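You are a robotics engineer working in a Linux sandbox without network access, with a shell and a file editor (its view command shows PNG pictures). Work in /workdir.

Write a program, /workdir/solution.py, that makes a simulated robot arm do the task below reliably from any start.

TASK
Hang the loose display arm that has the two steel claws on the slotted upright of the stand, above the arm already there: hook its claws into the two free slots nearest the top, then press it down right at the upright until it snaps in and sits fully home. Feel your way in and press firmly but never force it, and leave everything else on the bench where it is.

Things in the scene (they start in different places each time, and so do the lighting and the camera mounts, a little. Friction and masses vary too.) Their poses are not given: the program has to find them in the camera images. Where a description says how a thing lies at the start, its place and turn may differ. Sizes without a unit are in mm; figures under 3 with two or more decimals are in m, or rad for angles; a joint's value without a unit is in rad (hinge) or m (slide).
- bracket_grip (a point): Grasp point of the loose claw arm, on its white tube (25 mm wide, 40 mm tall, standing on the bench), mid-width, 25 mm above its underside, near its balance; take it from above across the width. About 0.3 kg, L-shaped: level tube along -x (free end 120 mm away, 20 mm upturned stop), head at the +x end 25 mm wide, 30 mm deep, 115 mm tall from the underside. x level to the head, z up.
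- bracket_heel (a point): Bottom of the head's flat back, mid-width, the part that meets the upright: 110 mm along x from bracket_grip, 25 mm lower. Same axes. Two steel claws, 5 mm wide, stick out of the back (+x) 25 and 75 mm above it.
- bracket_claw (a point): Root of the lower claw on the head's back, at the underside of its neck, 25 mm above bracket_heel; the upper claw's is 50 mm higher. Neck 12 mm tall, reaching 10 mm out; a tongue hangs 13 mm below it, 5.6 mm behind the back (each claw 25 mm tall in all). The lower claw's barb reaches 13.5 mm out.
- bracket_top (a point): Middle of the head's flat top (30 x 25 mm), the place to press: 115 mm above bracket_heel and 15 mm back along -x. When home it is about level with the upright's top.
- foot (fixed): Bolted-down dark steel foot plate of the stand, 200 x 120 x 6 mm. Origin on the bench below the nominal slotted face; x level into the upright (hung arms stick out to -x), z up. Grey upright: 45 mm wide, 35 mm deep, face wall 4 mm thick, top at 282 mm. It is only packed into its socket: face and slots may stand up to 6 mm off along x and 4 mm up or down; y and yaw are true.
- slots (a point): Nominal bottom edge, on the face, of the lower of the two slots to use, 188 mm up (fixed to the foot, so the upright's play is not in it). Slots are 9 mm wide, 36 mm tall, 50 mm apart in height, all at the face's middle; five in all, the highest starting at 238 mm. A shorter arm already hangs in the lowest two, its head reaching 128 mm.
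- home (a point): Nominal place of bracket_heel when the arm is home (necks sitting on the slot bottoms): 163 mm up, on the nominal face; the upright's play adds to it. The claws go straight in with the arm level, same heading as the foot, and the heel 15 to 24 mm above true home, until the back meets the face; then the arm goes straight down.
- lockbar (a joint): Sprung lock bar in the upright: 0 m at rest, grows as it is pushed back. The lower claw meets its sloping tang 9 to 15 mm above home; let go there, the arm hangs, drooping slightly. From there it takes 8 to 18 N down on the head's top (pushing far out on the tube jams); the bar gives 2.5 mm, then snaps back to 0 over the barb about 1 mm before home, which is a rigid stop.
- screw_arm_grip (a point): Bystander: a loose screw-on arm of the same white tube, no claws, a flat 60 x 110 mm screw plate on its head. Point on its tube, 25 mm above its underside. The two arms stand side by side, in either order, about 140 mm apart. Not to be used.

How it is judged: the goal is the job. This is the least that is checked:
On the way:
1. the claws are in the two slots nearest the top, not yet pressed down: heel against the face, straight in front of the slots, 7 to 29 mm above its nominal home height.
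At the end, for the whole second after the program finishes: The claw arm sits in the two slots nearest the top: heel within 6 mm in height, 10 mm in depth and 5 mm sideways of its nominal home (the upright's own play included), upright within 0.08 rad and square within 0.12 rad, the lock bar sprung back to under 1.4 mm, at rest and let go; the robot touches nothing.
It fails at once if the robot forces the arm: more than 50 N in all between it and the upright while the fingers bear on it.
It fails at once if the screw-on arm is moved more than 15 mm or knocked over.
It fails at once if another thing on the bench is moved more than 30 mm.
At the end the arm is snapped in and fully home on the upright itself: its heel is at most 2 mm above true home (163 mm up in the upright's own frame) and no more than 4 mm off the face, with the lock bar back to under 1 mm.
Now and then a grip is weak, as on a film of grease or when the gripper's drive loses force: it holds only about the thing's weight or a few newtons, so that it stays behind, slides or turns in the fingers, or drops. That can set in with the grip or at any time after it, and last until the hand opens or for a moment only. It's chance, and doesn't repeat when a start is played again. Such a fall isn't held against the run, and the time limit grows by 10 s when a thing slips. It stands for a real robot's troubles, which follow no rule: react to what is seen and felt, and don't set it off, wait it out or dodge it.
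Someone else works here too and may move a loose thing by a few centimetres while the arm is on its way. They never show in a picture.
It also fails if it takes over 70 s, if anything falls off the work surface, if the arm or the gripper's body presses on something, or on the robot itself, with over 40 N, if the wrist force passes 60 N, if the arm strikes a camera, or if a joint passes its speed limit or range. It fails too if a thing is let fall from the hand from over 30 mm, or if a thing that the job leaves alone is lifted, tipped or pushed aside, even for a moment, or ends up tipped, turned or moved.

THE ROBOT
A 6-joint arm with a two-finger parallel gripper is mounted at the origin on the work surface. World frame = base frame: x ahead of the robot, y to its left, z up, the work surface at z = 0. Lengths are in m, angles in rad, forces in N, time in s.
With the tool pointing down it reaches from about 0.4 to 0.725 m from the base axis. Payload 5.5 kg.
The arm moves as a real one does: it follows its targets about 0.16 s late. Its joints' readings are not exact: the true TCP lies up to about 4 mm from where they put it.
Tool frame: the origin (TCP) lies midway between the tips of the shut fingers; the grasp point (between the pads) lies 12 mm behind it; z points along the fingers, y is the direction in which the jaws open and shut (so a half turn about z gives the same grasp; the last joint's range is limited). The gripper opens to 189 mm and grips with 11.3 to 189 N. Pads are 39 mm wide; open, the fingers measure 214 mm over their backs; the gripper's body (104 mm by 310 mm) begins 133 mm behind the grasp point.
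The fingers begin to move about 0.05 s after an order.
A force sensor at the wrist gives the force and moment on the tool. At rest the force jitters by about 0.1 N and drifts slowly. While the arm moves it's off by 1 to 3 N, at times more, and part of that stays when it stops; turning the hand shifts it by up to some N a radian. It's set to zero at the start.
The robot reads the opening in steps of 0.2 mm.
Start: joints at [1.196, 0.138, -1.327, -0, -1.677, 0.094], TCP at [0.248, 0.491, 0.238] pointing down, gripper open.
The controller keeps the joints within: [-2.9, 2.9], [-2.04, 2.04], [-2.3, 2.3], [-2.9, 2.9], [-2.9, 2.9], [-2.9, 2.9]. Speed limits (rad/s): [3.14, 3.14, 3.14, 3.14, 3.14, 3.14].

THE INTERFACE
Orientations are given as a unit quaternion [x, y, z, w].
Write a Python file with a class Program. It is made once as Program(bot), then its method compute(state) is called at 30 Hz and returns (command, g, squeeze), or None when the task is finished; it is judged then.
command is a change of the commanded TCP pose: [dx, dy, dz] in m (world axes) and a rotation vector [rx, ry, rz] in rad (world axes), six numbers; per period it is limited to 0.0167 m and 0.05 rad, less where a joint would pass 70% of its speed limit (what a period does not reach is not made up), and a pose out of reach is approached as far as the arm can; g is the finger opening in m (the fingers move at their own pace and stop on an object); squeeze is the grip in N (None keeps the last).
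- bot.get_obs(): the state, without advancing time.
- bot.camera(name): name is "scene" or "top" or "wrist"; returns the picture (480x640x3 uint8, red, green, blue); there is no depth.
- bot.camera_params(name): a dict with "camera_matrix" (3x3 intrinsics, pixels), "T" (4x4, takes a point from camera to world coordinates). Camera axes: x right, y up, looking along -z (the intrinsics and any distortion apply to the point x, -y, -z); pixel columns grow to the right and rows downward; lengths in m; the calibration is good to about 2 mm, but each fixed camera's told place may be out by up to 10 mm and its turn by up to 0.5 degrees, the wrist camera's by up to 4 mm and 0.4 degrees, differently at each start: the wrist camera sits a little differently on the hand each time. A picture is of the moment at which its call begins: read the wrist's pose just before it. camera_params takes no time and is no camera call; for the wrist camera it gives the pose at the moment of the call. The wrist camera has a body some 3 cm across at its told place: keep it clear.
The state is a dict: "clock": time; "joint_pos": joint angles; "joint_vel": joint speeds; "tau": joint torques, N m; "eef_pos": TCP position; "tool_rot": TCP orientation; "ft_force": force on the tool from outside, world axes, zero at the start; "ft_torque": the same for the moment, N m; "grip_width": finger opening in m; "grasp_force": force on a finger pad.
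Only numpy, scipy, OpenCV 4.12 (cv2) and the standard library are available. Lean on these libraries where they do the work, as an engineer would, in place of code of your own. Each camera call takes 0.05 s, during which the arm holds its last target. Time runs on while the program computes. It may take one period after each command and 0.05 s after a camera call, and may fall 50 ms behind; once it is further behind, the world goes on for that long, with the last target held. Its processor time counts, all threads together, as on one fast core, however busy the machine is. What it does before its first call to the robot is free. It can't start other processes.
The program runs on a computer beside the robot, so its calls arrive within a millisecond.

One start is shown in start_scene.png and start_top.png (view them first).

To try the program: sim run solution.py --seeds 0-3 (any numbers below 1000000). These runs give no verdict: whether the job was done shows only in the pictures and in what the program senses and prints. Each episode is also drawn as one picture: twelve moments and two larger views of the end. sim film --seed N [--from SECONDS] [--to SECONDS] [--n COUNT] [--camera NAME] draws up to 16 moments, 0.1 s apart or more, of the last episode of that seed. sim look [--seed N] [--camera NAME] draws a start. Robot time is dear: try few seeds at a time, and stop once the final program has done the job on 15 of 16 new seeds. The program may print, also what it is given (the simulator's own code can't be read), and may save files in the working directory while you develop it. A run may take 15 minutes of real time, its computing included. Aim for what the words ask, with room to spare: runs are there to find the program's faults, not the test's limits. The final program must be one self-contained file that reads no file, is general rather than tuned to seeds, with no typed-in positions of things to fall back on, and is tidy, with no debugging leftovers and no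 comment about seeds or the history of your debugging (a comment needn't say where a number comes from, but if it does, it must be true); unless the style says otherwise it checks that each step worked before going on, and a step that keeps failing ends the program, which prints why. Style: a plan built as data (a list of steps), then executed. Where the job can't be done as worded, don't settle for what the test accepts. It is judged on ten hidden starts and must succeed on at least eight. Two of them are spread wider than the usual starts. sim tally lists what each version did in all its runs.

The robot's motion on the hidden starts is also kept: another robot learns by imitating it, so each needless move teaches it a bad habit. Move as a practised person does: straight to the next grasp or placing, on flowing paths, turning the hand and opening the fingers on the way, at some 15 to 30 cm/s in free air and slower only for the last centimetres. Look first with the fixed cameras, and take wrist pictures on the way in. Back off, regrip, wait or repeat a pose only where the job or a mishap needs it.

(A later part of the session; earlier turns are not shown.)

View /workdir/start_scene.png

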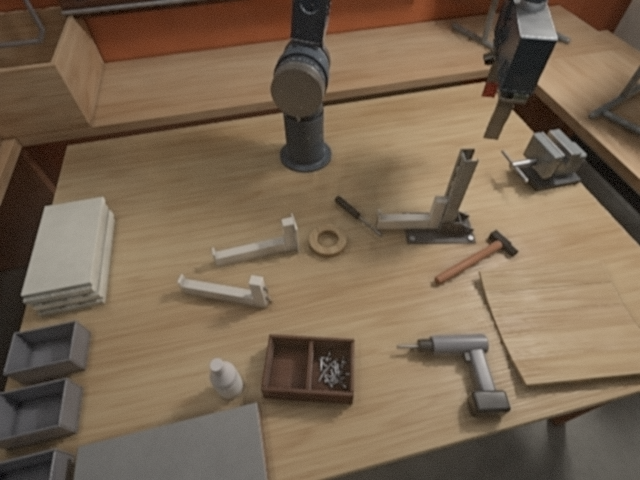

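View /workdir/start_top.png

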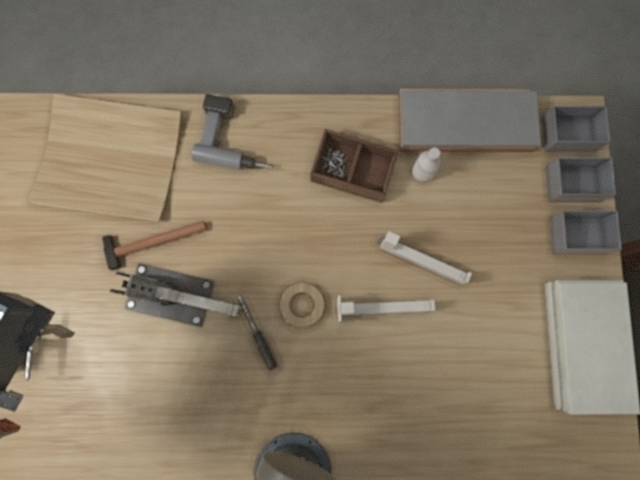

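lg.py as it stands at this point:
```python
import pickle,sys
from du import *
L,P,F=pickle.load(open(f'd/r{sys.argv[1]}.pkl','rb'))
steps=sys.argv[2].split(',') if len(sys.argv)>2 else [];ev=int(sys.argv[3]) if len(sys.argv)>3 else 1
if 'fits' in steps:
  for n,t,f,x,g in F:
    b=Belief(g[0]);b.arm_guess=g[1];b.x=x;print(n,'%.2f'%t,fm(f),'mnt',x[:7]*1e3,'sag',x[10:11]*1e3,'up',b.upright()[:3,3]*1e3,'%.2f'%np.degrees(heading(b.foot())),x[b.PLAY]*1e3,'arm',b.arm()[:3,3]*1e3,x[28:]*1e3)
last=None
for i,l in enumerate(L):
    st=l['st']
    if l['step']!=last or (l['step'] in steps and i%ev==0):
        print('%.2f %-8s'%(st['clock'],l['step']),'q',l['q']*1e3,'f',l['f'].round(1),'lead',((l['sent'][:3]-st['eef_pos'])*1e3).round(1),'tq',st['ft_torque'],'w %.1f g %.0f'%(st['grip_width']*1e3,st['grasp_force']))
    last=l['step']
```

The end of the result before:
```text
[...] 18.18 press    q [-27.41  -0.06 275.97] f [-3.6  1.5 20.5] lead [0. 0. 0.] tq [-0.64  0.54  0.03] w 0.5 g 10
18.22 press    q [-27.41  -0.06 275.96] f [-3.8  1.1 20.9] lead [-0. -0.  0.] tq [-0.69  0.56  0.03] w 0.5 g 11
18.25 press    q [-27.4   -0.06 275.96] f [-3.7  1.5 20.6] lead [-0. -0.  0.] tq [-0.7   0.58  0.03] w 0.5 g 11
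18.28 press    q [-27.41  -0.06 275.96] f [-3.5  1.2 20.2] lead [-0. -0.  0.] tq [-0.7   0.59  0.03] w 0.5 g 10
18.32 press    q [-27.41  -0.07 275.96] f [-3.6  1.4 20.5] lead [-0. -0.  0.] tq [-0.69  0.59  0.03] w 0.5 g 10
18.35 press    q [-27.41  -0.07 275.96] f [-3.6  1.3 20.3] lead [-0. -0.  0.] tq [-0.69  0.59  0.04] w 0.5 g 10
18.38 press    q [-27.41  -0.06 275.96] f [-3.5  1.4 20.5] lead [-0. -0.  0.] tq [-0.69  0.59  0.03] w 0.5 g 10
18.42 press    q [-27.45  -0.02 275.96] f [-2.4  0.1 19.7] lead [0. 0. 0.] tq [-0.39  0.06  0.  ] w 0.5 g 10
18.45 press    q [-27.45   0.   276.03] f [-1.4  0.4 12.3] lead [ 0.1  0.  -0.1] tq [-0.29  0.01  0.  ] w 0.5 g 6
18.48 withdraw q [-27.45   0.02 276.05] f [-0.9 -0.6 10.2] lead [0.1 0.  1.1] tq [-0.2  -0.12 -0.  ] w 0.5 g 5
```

```bash
cd /workdir; python3 lg.py 4 grip,lower,"let go",withdraw | cut -c1-130 | head -120
```

View /workdir/pics/film_14_4.png

```text
0.00 survey   q [ 75.94 422.11 238.03] f [0. 0. 0.] lead [0. 0. 0.] tq [ 0.   -0.    0.01] w 188.5 g 0
0.35 reach    q [ 75.94 422.12 238.03] f [0.  0.2 0.1] lead [ 3.1 -2.7  2.2] tq [-0. -0.  0.] w 188.5 g 0
5.43 grip     q [-722.07   35.3    13.01] f [ 0.3 -0.1 -0.5] lead [-0.7 -0.4 -2.7] tq [ 0.01 -0.01  0.01] w 58.0 g 0
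5.47 grip     q [-722.08   35.37   12.4 ] f [-0.1 -0.5 -0.3] lead [-0.6 -0.4 -2.1] tq [ 0.   -0.01  0.  ] w 58.0 g 0
5.50 grip     q [-722.1    35.4    11.94] f [-0.2 -0.6  0.2] lead [-0.6 -0.4 -1.6] tq [ 0.   -0.03 -0.  ] w 57.0 g 0
5.53 grip     q [-722.11   35.42   11.62] f [-0.2 -0.6 -0.1] lead [-0.5 -0.4 -1.3] tq [ 0.01 -0.04 -0.01] w 51.5 g 0
5.57 grip     q [-722.11   35.45   11.37] f [ 0.  -0.5  0.4] lead [-0.5 -0.4 -1.1] tq [ 0.01 -0.03 -0.01] w 43.9 g 0
5.60 grip     q [-722.12   35.46   11.21] f [ 0.3 -0.4  0.4] lead [-0.5 -0.4 -0.9] tq [ 0.01 -0.04  0.  ] w 34.9 g 0
5.63 grip     q [-722.19   35.51   11.1 ] f [ 0.5 -0.8  0.4] lead [-0.4 -0.3 -0.8] tq [ 0.05 -0.07 -0.01] w 25.5 g 0
5.67 carry    q [-615.79   61.9    -3.32] f [ 2.  -0.9  2.3] lead [-0.3 -0.2  0.4] tq [ 0.65 -0.21 -0.  ] w 24.7 g 100
8.98 insert   q [-42.34   0.15 181.44] f [ 1.2 -0.6 -4.3] lead [ 4.1 14.6  0.7] tq [ 0.12 -0.06  0.  ] w 24.7 g 100
11.52 lower    q [  0.18  -0.08 182.37] f [-5.5 -1.7 -0.8] lead [ 0.2 -0.1 -0.3] tq [-1.43 -0.09 -0.18] w 24.7 g 100
11.55 lower    q [  0.18  -0.08 182.37] f [-5.7 -1.9 -0.7] lead [ 0.2 -0.1 -0.7] tq [-1.43 -0.09 -0.18] w 24.7 g 100
11.58 lower    q [  0.17  -0.08 182.36] f [-5.7 -1.6 -0.7] lead [ 0.2 -0.1 -1. ] tq [-1.43 -0.09 -0.18] w 24.7 g 100
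11.62 lower    q [  0.18  -0.09 182.37] f [-5.7 -1.7 -0.9] lead [ 0.2 -0.1 -1.3] tq [-1.43 -0.09 -0.18] w 24.7 g 100
11.65 lower    q [  0.18  -0.08 182.37] f [-5.9 -1.8 -0.9] lead [ 0.2 -0.1 -1.6] tq [-1.43 -0.09 -0.18] w 24.7 g 100
11.68 lower    q [  0.18  -0.08 182.36] f [-5.6 -1.6 -0.6] lead [ 0.2 -0.1 -2. ] tq [-1.43 -0.09 -0.18] w 24.7 g 100
11.72 lower    q [  0.18  -0.08 182.36] f [-5.6 -1.8 -0.9] lead [ 0.2 -0.1 -2.3] tq [-1.42 -0.1  -0.18] w 24.7 g 100
11.75 lower    q [  0.18  -0.08 182.37] f [-5.8 -1.5 -0.7] lead [ 0.2 -0.1 -2.6] tq [-1.43 -0.09 -0.18] w 24.7 g 100
11.78 lower    q [  0.18  -0.08 182.36] f [-5.8 -1.7 -0.8] lead [ 0.2 -0.1 -3. ] tq [-1.43 -0.1  -0.17] w 24.7 g 100
11.82 lower    q [  0.18  -0.08 182.36] f [-5.8 -1.8 -0.8] lead [ 0.2 -0.1 -3.3] tq [-1.43 -0.09 -0.18] w 24.7 g 100
11.85 lower    q [  0.18  -0.08 182.37] f [-5.6 -1.6 -0.5] lead [ 0.2 -0.1 -3.6] tq [-1.42 -0.09 -0.18] w 24.7 g 100
11.88 lower    q [  0.17  -0.08 182.36] f [-5.5 -1.6 -0.7] lead [ 0.2 -0.1 -4. ] tq [-1.43 -0.09 -0.18] w 24.7 g 100
11.92 lower    q [  0.18  -0.08 182.37] f [-5.6 -1.6 -0.7] lead [ 0.2 -0.1 -4.3] tq [-1.43 -0.09 -0.18] w 24.7 g 100
11.95 lower    q [  0.2   -0.16 182.36] f [-8.3 -0.6 -2.3] lead [ 0.1 -0.1 -4.6] tq [-2.1   0.34 -0.05] w 24.7 g 100
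11.98 lower    q [  0.23  -0.2  182.36] f [-10.3   0.1  -3.1] lead [ 0.1 -0.1 -5. ] tq [-2.6   0.67  0.01] w 24.7 g 100
12.02 lower    q [  0.24  -0.24 182.35] f [-11.9   0.7  -3.9] lead [ 0.1 -0.1 -5.3] tq [-3.01  0.95  0.09] w 24.7 g 100
12.05 lower    q [  0.27  -0.28 182.35] f [-13.9   1.5  -4.8] lead [ 0.  -0.1 -5.6] tq [-3.46  1.23  0.16] w 24.7 g 100
12.08 lower    q [  0.3   -0.3  182.29] f [-13.2   2.6  -2.1] lead [-0.  -0.1 -5.9] tq [-3.05  1.35  0.18] w 24.7 g 100
12.12 lower    q [  0.37  -0.4  182.12] f [-13.3   3.7   3.8] lead [-0.1 -0.2 -6. ] tq [-2.85  1.76  0.32] w 24.7 g 100
12.15 lower    q [  0.39  -0.46 181.96] f [-15.1   2.5   5.8] lead [-0.2 -0.2 -6.2] tq [-3.38  1.5   0.23] w 24.7 g 100
12.18 lower    q [  0.39  -0.52 181.72] f [-16.5   1.4   7. ] lead [0. 0. 0.] tq [-3.87  1.41  0.2 ] w 24.7 g 100
12.22 lower    q [  0.39  -0.55 181.42] f [-17.2   0.9   6.8] lead [-0.   0.   0.3] tq [-4.18  1.32  0.14] w 24.7 g 100
12.25 lower    q [  0.39  -0.56 181.37] f [-18.2   0.5   1.8] lead [-0.   0.   0.3] tq [-4.51  1.35  0.16] w 24.7 g 100
12.28 lower    q [  0.4   -0.56 181.37] f [-18.3   1.    2.8] lead [-0.   0.   0.3] tq [-4.47  1.36  0.15] w 24.7 g 100
12.32 lower    q [  0.4   -0.56 181.37] f [-18.    0.8   3. ] lead [-0.   0.   0.4] tq [-4.44  1.3   0.15] w 24.7 g 100
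12.35 lower    q [  0.38  -0.48 181.36] f [-13.5  -1.7   2.9] lead [ 0.  -0.   0.3] tq [-3.37  0.28 -0.09] w 24.7 g 100
12.38 lower    q [  0.36  -0.41 181.34] f [-10.9  -2.5   1.9] lead [0.1 0.  0.4] tq [-2.58  0.01 -0.16] w 24.7 g 100
12.42 lower    q [  0.33  -0.32 181.34] f [-8.2 -2.1  1.5] lead [0.2 0.  0.4] tq [-1.86 -0.11 -0.2 ] w 24.7 g 100
12.45 lower    q [  0.26  -0.28 181.43] f [-9.6 -2.5 -1.5] lead [0.3 0.1 0.3] tq [-2.41  0.   -0.21] w 24.7 g 100
12.48 let go   q [  0.2   -0.18 181.53] f [-8.4 -2.5 -2.8] lead [0.4 0.1 0.1] tq [-2.33 -0.08 -0.29] w 24.7 g 100
12.52 let go   q [  0.17  -0.13 181.62] f [-8.1 -2.3 -3. ] lead [0.4 0.1 0. ] tq [-2.23 -0.   -0.21] w 24.7 g 100
12.55 let go   q [  0.29  -0.09 181.75] f [ 1.8 -0.7  1.9] lead [ 0.4 -0.  -0.1] tq [ 0.25 -0.09  0.03] w 25.8 g 0
12.58 let go   q [  0.4   -0.32 182.08] f [-1.2 -2.   3.9] lead [ 0.2 -0.1 -0.4] tq [-0.19 -0.17  0.  ] w 31.1 g 0
12.62 let go   q [-110.09   -0.33  195.36] f [1.2 0.6 4.1] lead [0.1 0.2 0.5] tq [0.15 0.02 0.  ] w 37.9 g 0
12.65 let go   q [-110.04   -0.4   195.46] f [0.8 0.2 3.9] lead [0.3 1.  2.6] tq [ 0.08 -0.    0.  ] w 41.5 g 0
12.68 let go   q [-109.99   -0.49  195.57] f [-0.7 -0.2  2.7] lead [0.5 2.2 5.8] tq [-0.09  0.02  0.  ] w 43.2 g 0
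12.72 let go   q [-109.78   -0.74  195.93] f [0.3 0.6 2.7] lead [0.6 3.7 9.8] tq [ 0.04 -0.01  0.01] w 44.2 g 0
12.75 let go   q [-109.61   -0.91  196.67] f [-1.  -0.   2.2] lead [ 0.9  5.5 14.5] tq [-0.12 -0.05 -0.  ] w 44.5 g 0
12.78 let go   q [-109.23   -0.92  198.06] f [-0.8 -0.1  1.6] lead [ 1.4  7.6 19.6] tq [-0.09  0.    0.  ] w 44.7 g 0
12.82 let go   q [-108.53   -0.89  200.25] f [-0.6 -0.2  1.1] lead [ 2.   9.7 25.1] tq [-0.09  0.02  0.01] w 44.9 g 0
12.85 let go   q [-107.45   -0.88  203.37] f [-1.1  0.4  1. ] lead [ 2.6 11.8 30.4] tq [-0.1   0.03 -0.  ] w 44.9 g 0
12.88 let go   q [-105.94   -0.91  207.45] f [-0.8 -0.1  0.9] lead [ 3.  13.4 34.7] tq [-0.1   0.03  0.  ] w 45.1 g 0
12.92 let go   q [-104.03   -0.99  212.53] f [-1.4  0.3  1.1] lead [ 3.2 14.7 38.1] tq [-0.1   0.02 -0.  ] w 45.1 g 0
12.95 let go   q [-101.75   -1.09  218.55] f [-1.2  0.2  1.3] lead [ 3.4 15.6 40.5] tq [-0.07  0.    0.  ] w 45.1 g 0
12.98 let go   q [-99.16  -1.2  225.34] f [-0.5 -0.4  2.6] lead [ 3.4 16.2 41.9] tq [-0.06 -0.    0.  ] w 45.1 g 0
13.02 let go   q [-96.36  -1.32 232.69] f [0.4 0.3 3. ] lead [ 3.3 16.5 42.5] tq [-0.02 -0.01  0.01] w 45.1 g 0
13.05 let go   q [-93.4   -1.44 240.41] f [-0.   0.4  3.8] lead [ 3.1 16.4 42.2] tq [-0.01 -0.01  0.  ] w 45.1 g 0
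13.08 let go   q [-90.36  -1.55 248.36] f [0.4 0.3 3.6] lead [ 2.9 16.1 41.4] tq [ 0.01 -0.02  0.01] w 45.1 g 0
13.12 let go   q [-87.31  -1.65 256.35] f [0.1 0.1 3. ] lead [ 2.9 16.5 39.6] tq [ 0.03 -0.02  0.  ] w 45.1 g 0
13.15 let go   q [-84.3   -1.72 264.26] f [-0.2 -0.1  3.4] lead [ 3.  17.3 36.8] tq [ 0.04 -0.02  0.01] w 45.1 g 0
13.18 let go   q [-81.33  -1.78 271.97] f [ 0.1 -0.6  4.2] lead [ 3.3 18.6 33.1] tq [-0.01 -0.01  0.  ] w 45.1 g 0
13.22 let go   q [-78.3   -1.82 279.32] f [0.1 0.1 4.2] lead [ 3.7 20.2 28.6] tq [-0.04 -0.    0.01] w 45.1 g 0
13.25 let go   q [-75.1   -1.87 286.11] f [-0.2  0.3  5.4] lead [ 4.  21.7 23.6] tq [-0.07  0.    0.  ] w 45.1 g 0
13.28 let go   q [-71.65  -1.9  292.17] f [0.2 0.4 6.2] lead [ 4.3 22.9 18.1] tq [-0.07  0.01  0.  ] w 45.1 g 0
13.32 let go   q [-67.94  -1.93 297.36] f [-0.3  0.9  7.1] lead [ 4.3 23.4 12.3] tq [-0.07  0.01 -0.  ] w 45.1 g 0
13.35 let go   q [-63.97  -1.93 301.57] f [-0.4  1.3  7. ] lead [ 4.3 23.2  7.4] tq [-0.04  0.01  0.  ] w 45.1 g 0
13.38 let go   q [-59.86  -1.91 304.7 ] f [0.5 1.  6.5] lead [ 4.1 22.4  3.6] tq [-0.01 -0.01  0.  ] w 45.1 g 0
13.42 let go   q [-55.71  -1.88 306.79] f [0.8 0.4 6.1] lead [ 3.7 20.9  1. ] tq [ 0.04 -0.    0.  ] w 45.1 g 0
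13.45 let go   q [-51.64  -1.83 307.99] f [ 0.6 -0.2  5.9] lead [ 3.2 18.9 -0.6] tq [ 0.07 -0.01 -0.  ] w 45.1 g 0
13.48 let go   q [-47.78  -1.78 308.54] f [0.8 0.5 4.9] lead [ 2.6 16.6 -1.5] tq [ 0.1  -0.03  0.  ] w 45.1 g 0
13.52 let go   q [-44.25  -1.73 308.67] f [ 0.9 -0.1  4.5] lead [ 2.1 14.3 -1.9] tq [ 0.14 -0.03 -0.  ] w 45.1 g 0
13.55 let go   q [-41.14  -1.66 308.57] f [1.  0.  3.9] lead [ 1.5 12.2 -2. ] tq [ 0.15 -0.04 -0.  ] w 45.1 g 0
13.58 let go   q [-38.47  -1.6  308.37] f [1.5 0.4 3.7] lead [ 1.1 10.3 -1.9] tq [ 0.15 -0.03  0.  ] w 45.1 g 0
13.62 let go   q [-36.24  -1.56 308.14] f [1.3 0.5 3.5] lead [ 0.7  8.6 -1.8] tq [ 0.14 -0.03  0.  ] w 45.1 g 0
13.65 let go   q [-34.28  -1.4  307.89] f [0.7 0.1 3.5] lead [ 0.3  6.7 -1.5] tq [ 0.08 -0.05  0.  ] w 45.1 g 0
13.68 let go   q [-32.54  -1.15 307.65] f [1.4 0.7 3.7] lead [ 0.1  4.9 -1.3] tq [ 0.12 -0.02 -0.  ] w 45.1 g 0
13.72 let go   q [-31.16  -0.95 307.45] f [0.8 0.7 3.6] lead [-0.   3.5 -1.1] tq [ 0.13 -0.04 -0.  ] w 43.9 g 0
13.75 let go   q [-30.15  -0.81 307.29] f [0.3 0.3 3.4] lead [-0.1  2.5 -0.9] tq [ 0.1  -0.03  0.  ] w 38.4 g 0
13.78 let go   q [-29.45  -0.7  307.19] f [0.5 0.5 3.7] lead [-0.2  1.8 -0.8] tq [ 0.07 -0.03 -0.01] w 30.8 g 0
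13.82 let go   q [-28.97  -0.63 307.14] f [0.2 0.3 3.3] lead [-0.3  1.4 -0.8] tq [ 0.05 -0.03 -0.  ] w 21.9 g 0
13.85 let go   q [-28.63  -0.57 307.12] f [0.2 0.3 3.6] lead [-0.3  1.  -0.8] tq [ 0.03 -0.03 -0.  ] w 12.4 g 0
13.88 let go   q [-28.41  -0.52 307.11] f [0.2 0.1 3.8] lead [-0.3  0.8 -0.8] tq [ 0.03 -0.01 -0.  ] w 6.1 g 0
13.92 press    q [-28.25  -0.48 307.1 ] f [0.  0.1 3.8] lead [-0.3  0.6 -1.4] tq [ 0.02 -0.01 -0.  ] w 3.1 g 0
18.48 withdraw q [-27.45   0.02 276.05] f [-0.9 -0.6 10.2] lead [0.1 0.  1.1] tq [-0.2  -0.12 -0.  ] w 0.5 g 5
18.52 withdraw q [-27.46   0.03 276.07] f [-0.9 -0.5  9.2] lead [0.1 0.  3.4] tq [-0.14 -0.17 -0.01] w 0.5 g 5
18.55 withdraw q [-27.47   0.05 276.14] f [-0.1 -0.9  3.1] lead [0.1 0.  6.8] tq [-0.05 -0.27 -0.02] w 0.5 g 2
18.58 withdraw q [-27.51   0.12 276.33] f [ 0.2  0.1 -1.6] lead [ 0.2  0.  11.3] tq [0.01 0.   0.  ] w 0.5 g 0
18.62 withdraw q [-27.63   0.26 276.97] f [ 0.1 -0.1 -2.9] lead [ 0.4  0.1 15.4] tq [-0.02  0.    0.01] w 0.5 g 0
18.65 withdraw q [-27.69   0.4  278.43] f [-0.1  0.3 -3.1] lead [ 0.5  0.2 18.2] tq [-0.01  0.01 -0.  ] w 0.5 g 0
18.68 withdraw q [-27.65   0.5  280.8 ] f [ 0.3  0.8 -2.6] lead [ 0.6  0.1 19.7] tq [-0.    0.02  0.  ] w 0.5 g 0
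18.72 withdraw q [-27.55   0.51 283.83] f [ 0.3  0.1 -1.9] lead [ 0.6 -0.  20.2] tq [0.02 0.   0.01] w 0.5 g 0
18.75 withdraw q [-27.45   0.45 287.31] f [ 0.1  0.  -0.9] lead [ 0.5 -0.1 19.5] tq [ 0.01 -0.01  0.  ] w 0.5 g 0
18.78 withdraw q [-27.35   0.4  290.99] f [-0.1  0.2 -1.2] lead [ 0.4 -0.2 17.9] tq [ 0.01 -0.01  0.  ] w 0.5 g 0
18.82 withdraw q [-27.28   0.35 294.67] f [ 0.3  0.3 -0.5] lead [ 0.4 -0.2 15.9] tq [ 0.01 -0.02  0.  ] w 0.5 g 0
18.85 withdraw q [-27.24   0.31 298.15] f [ 0.1 -0.1 -0.2] lead [ 0.3 -0.3 13.7] tq [ 0.01 -0.02 -0.  ] w 0.5 g 0
18.88 withdraw q [-27.21   0.29 301.29] f [-0.6  0.2  0.8] lead [ 0.3 -0.3 11.5] tq [-0.   -0.01  0.  ] w 0.5 g 0
18.92 withdraw q [-27.2    0.28 304.04] f [-0.   0.1  0.4] lead [ 0.3 -0.3  9.5] tq [-0.   -0.01 -0.  ] w 0.5 g 0
18.95 withdraw q [-27.2    0.26 306.36] f [-0.1 -0.2  0.5] lead [ 0.3 -0.3  7.7] tq [ 0.   -0.01  0.  ] w 0.5 g 0
18.98 withdraw q [-27.19   0.26 308.28] f [-0.2 -0.2  0.4] lead [ 0.2 -0.3  5.8] tq [-0.01 -0.01  0.01] w 0.5 g 0
19.02 withdraw q [-27.19   0.26 309.89] f [ 0.1 -0.   0.1] lead [ 0.2 -0.3  4.2] tq [-0.   -0.01  0.01] w 0.5 g 0
19.05 withdraw q [-27.21   0.28 311.2 ] f [-0.1 -0.1  0.2] lead [ 0.3 -0.3  2.9] tq [-0.   -0.01  0.  ] w 0.5 g 0
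19.08 withdraw q [-27.22   0.29 312.19] f [-0.2 -0.3  0.2] lead [ 0.3 -0.3  1.9] tq [-0.01  0.    0.  ] w 0.5 g 0
```

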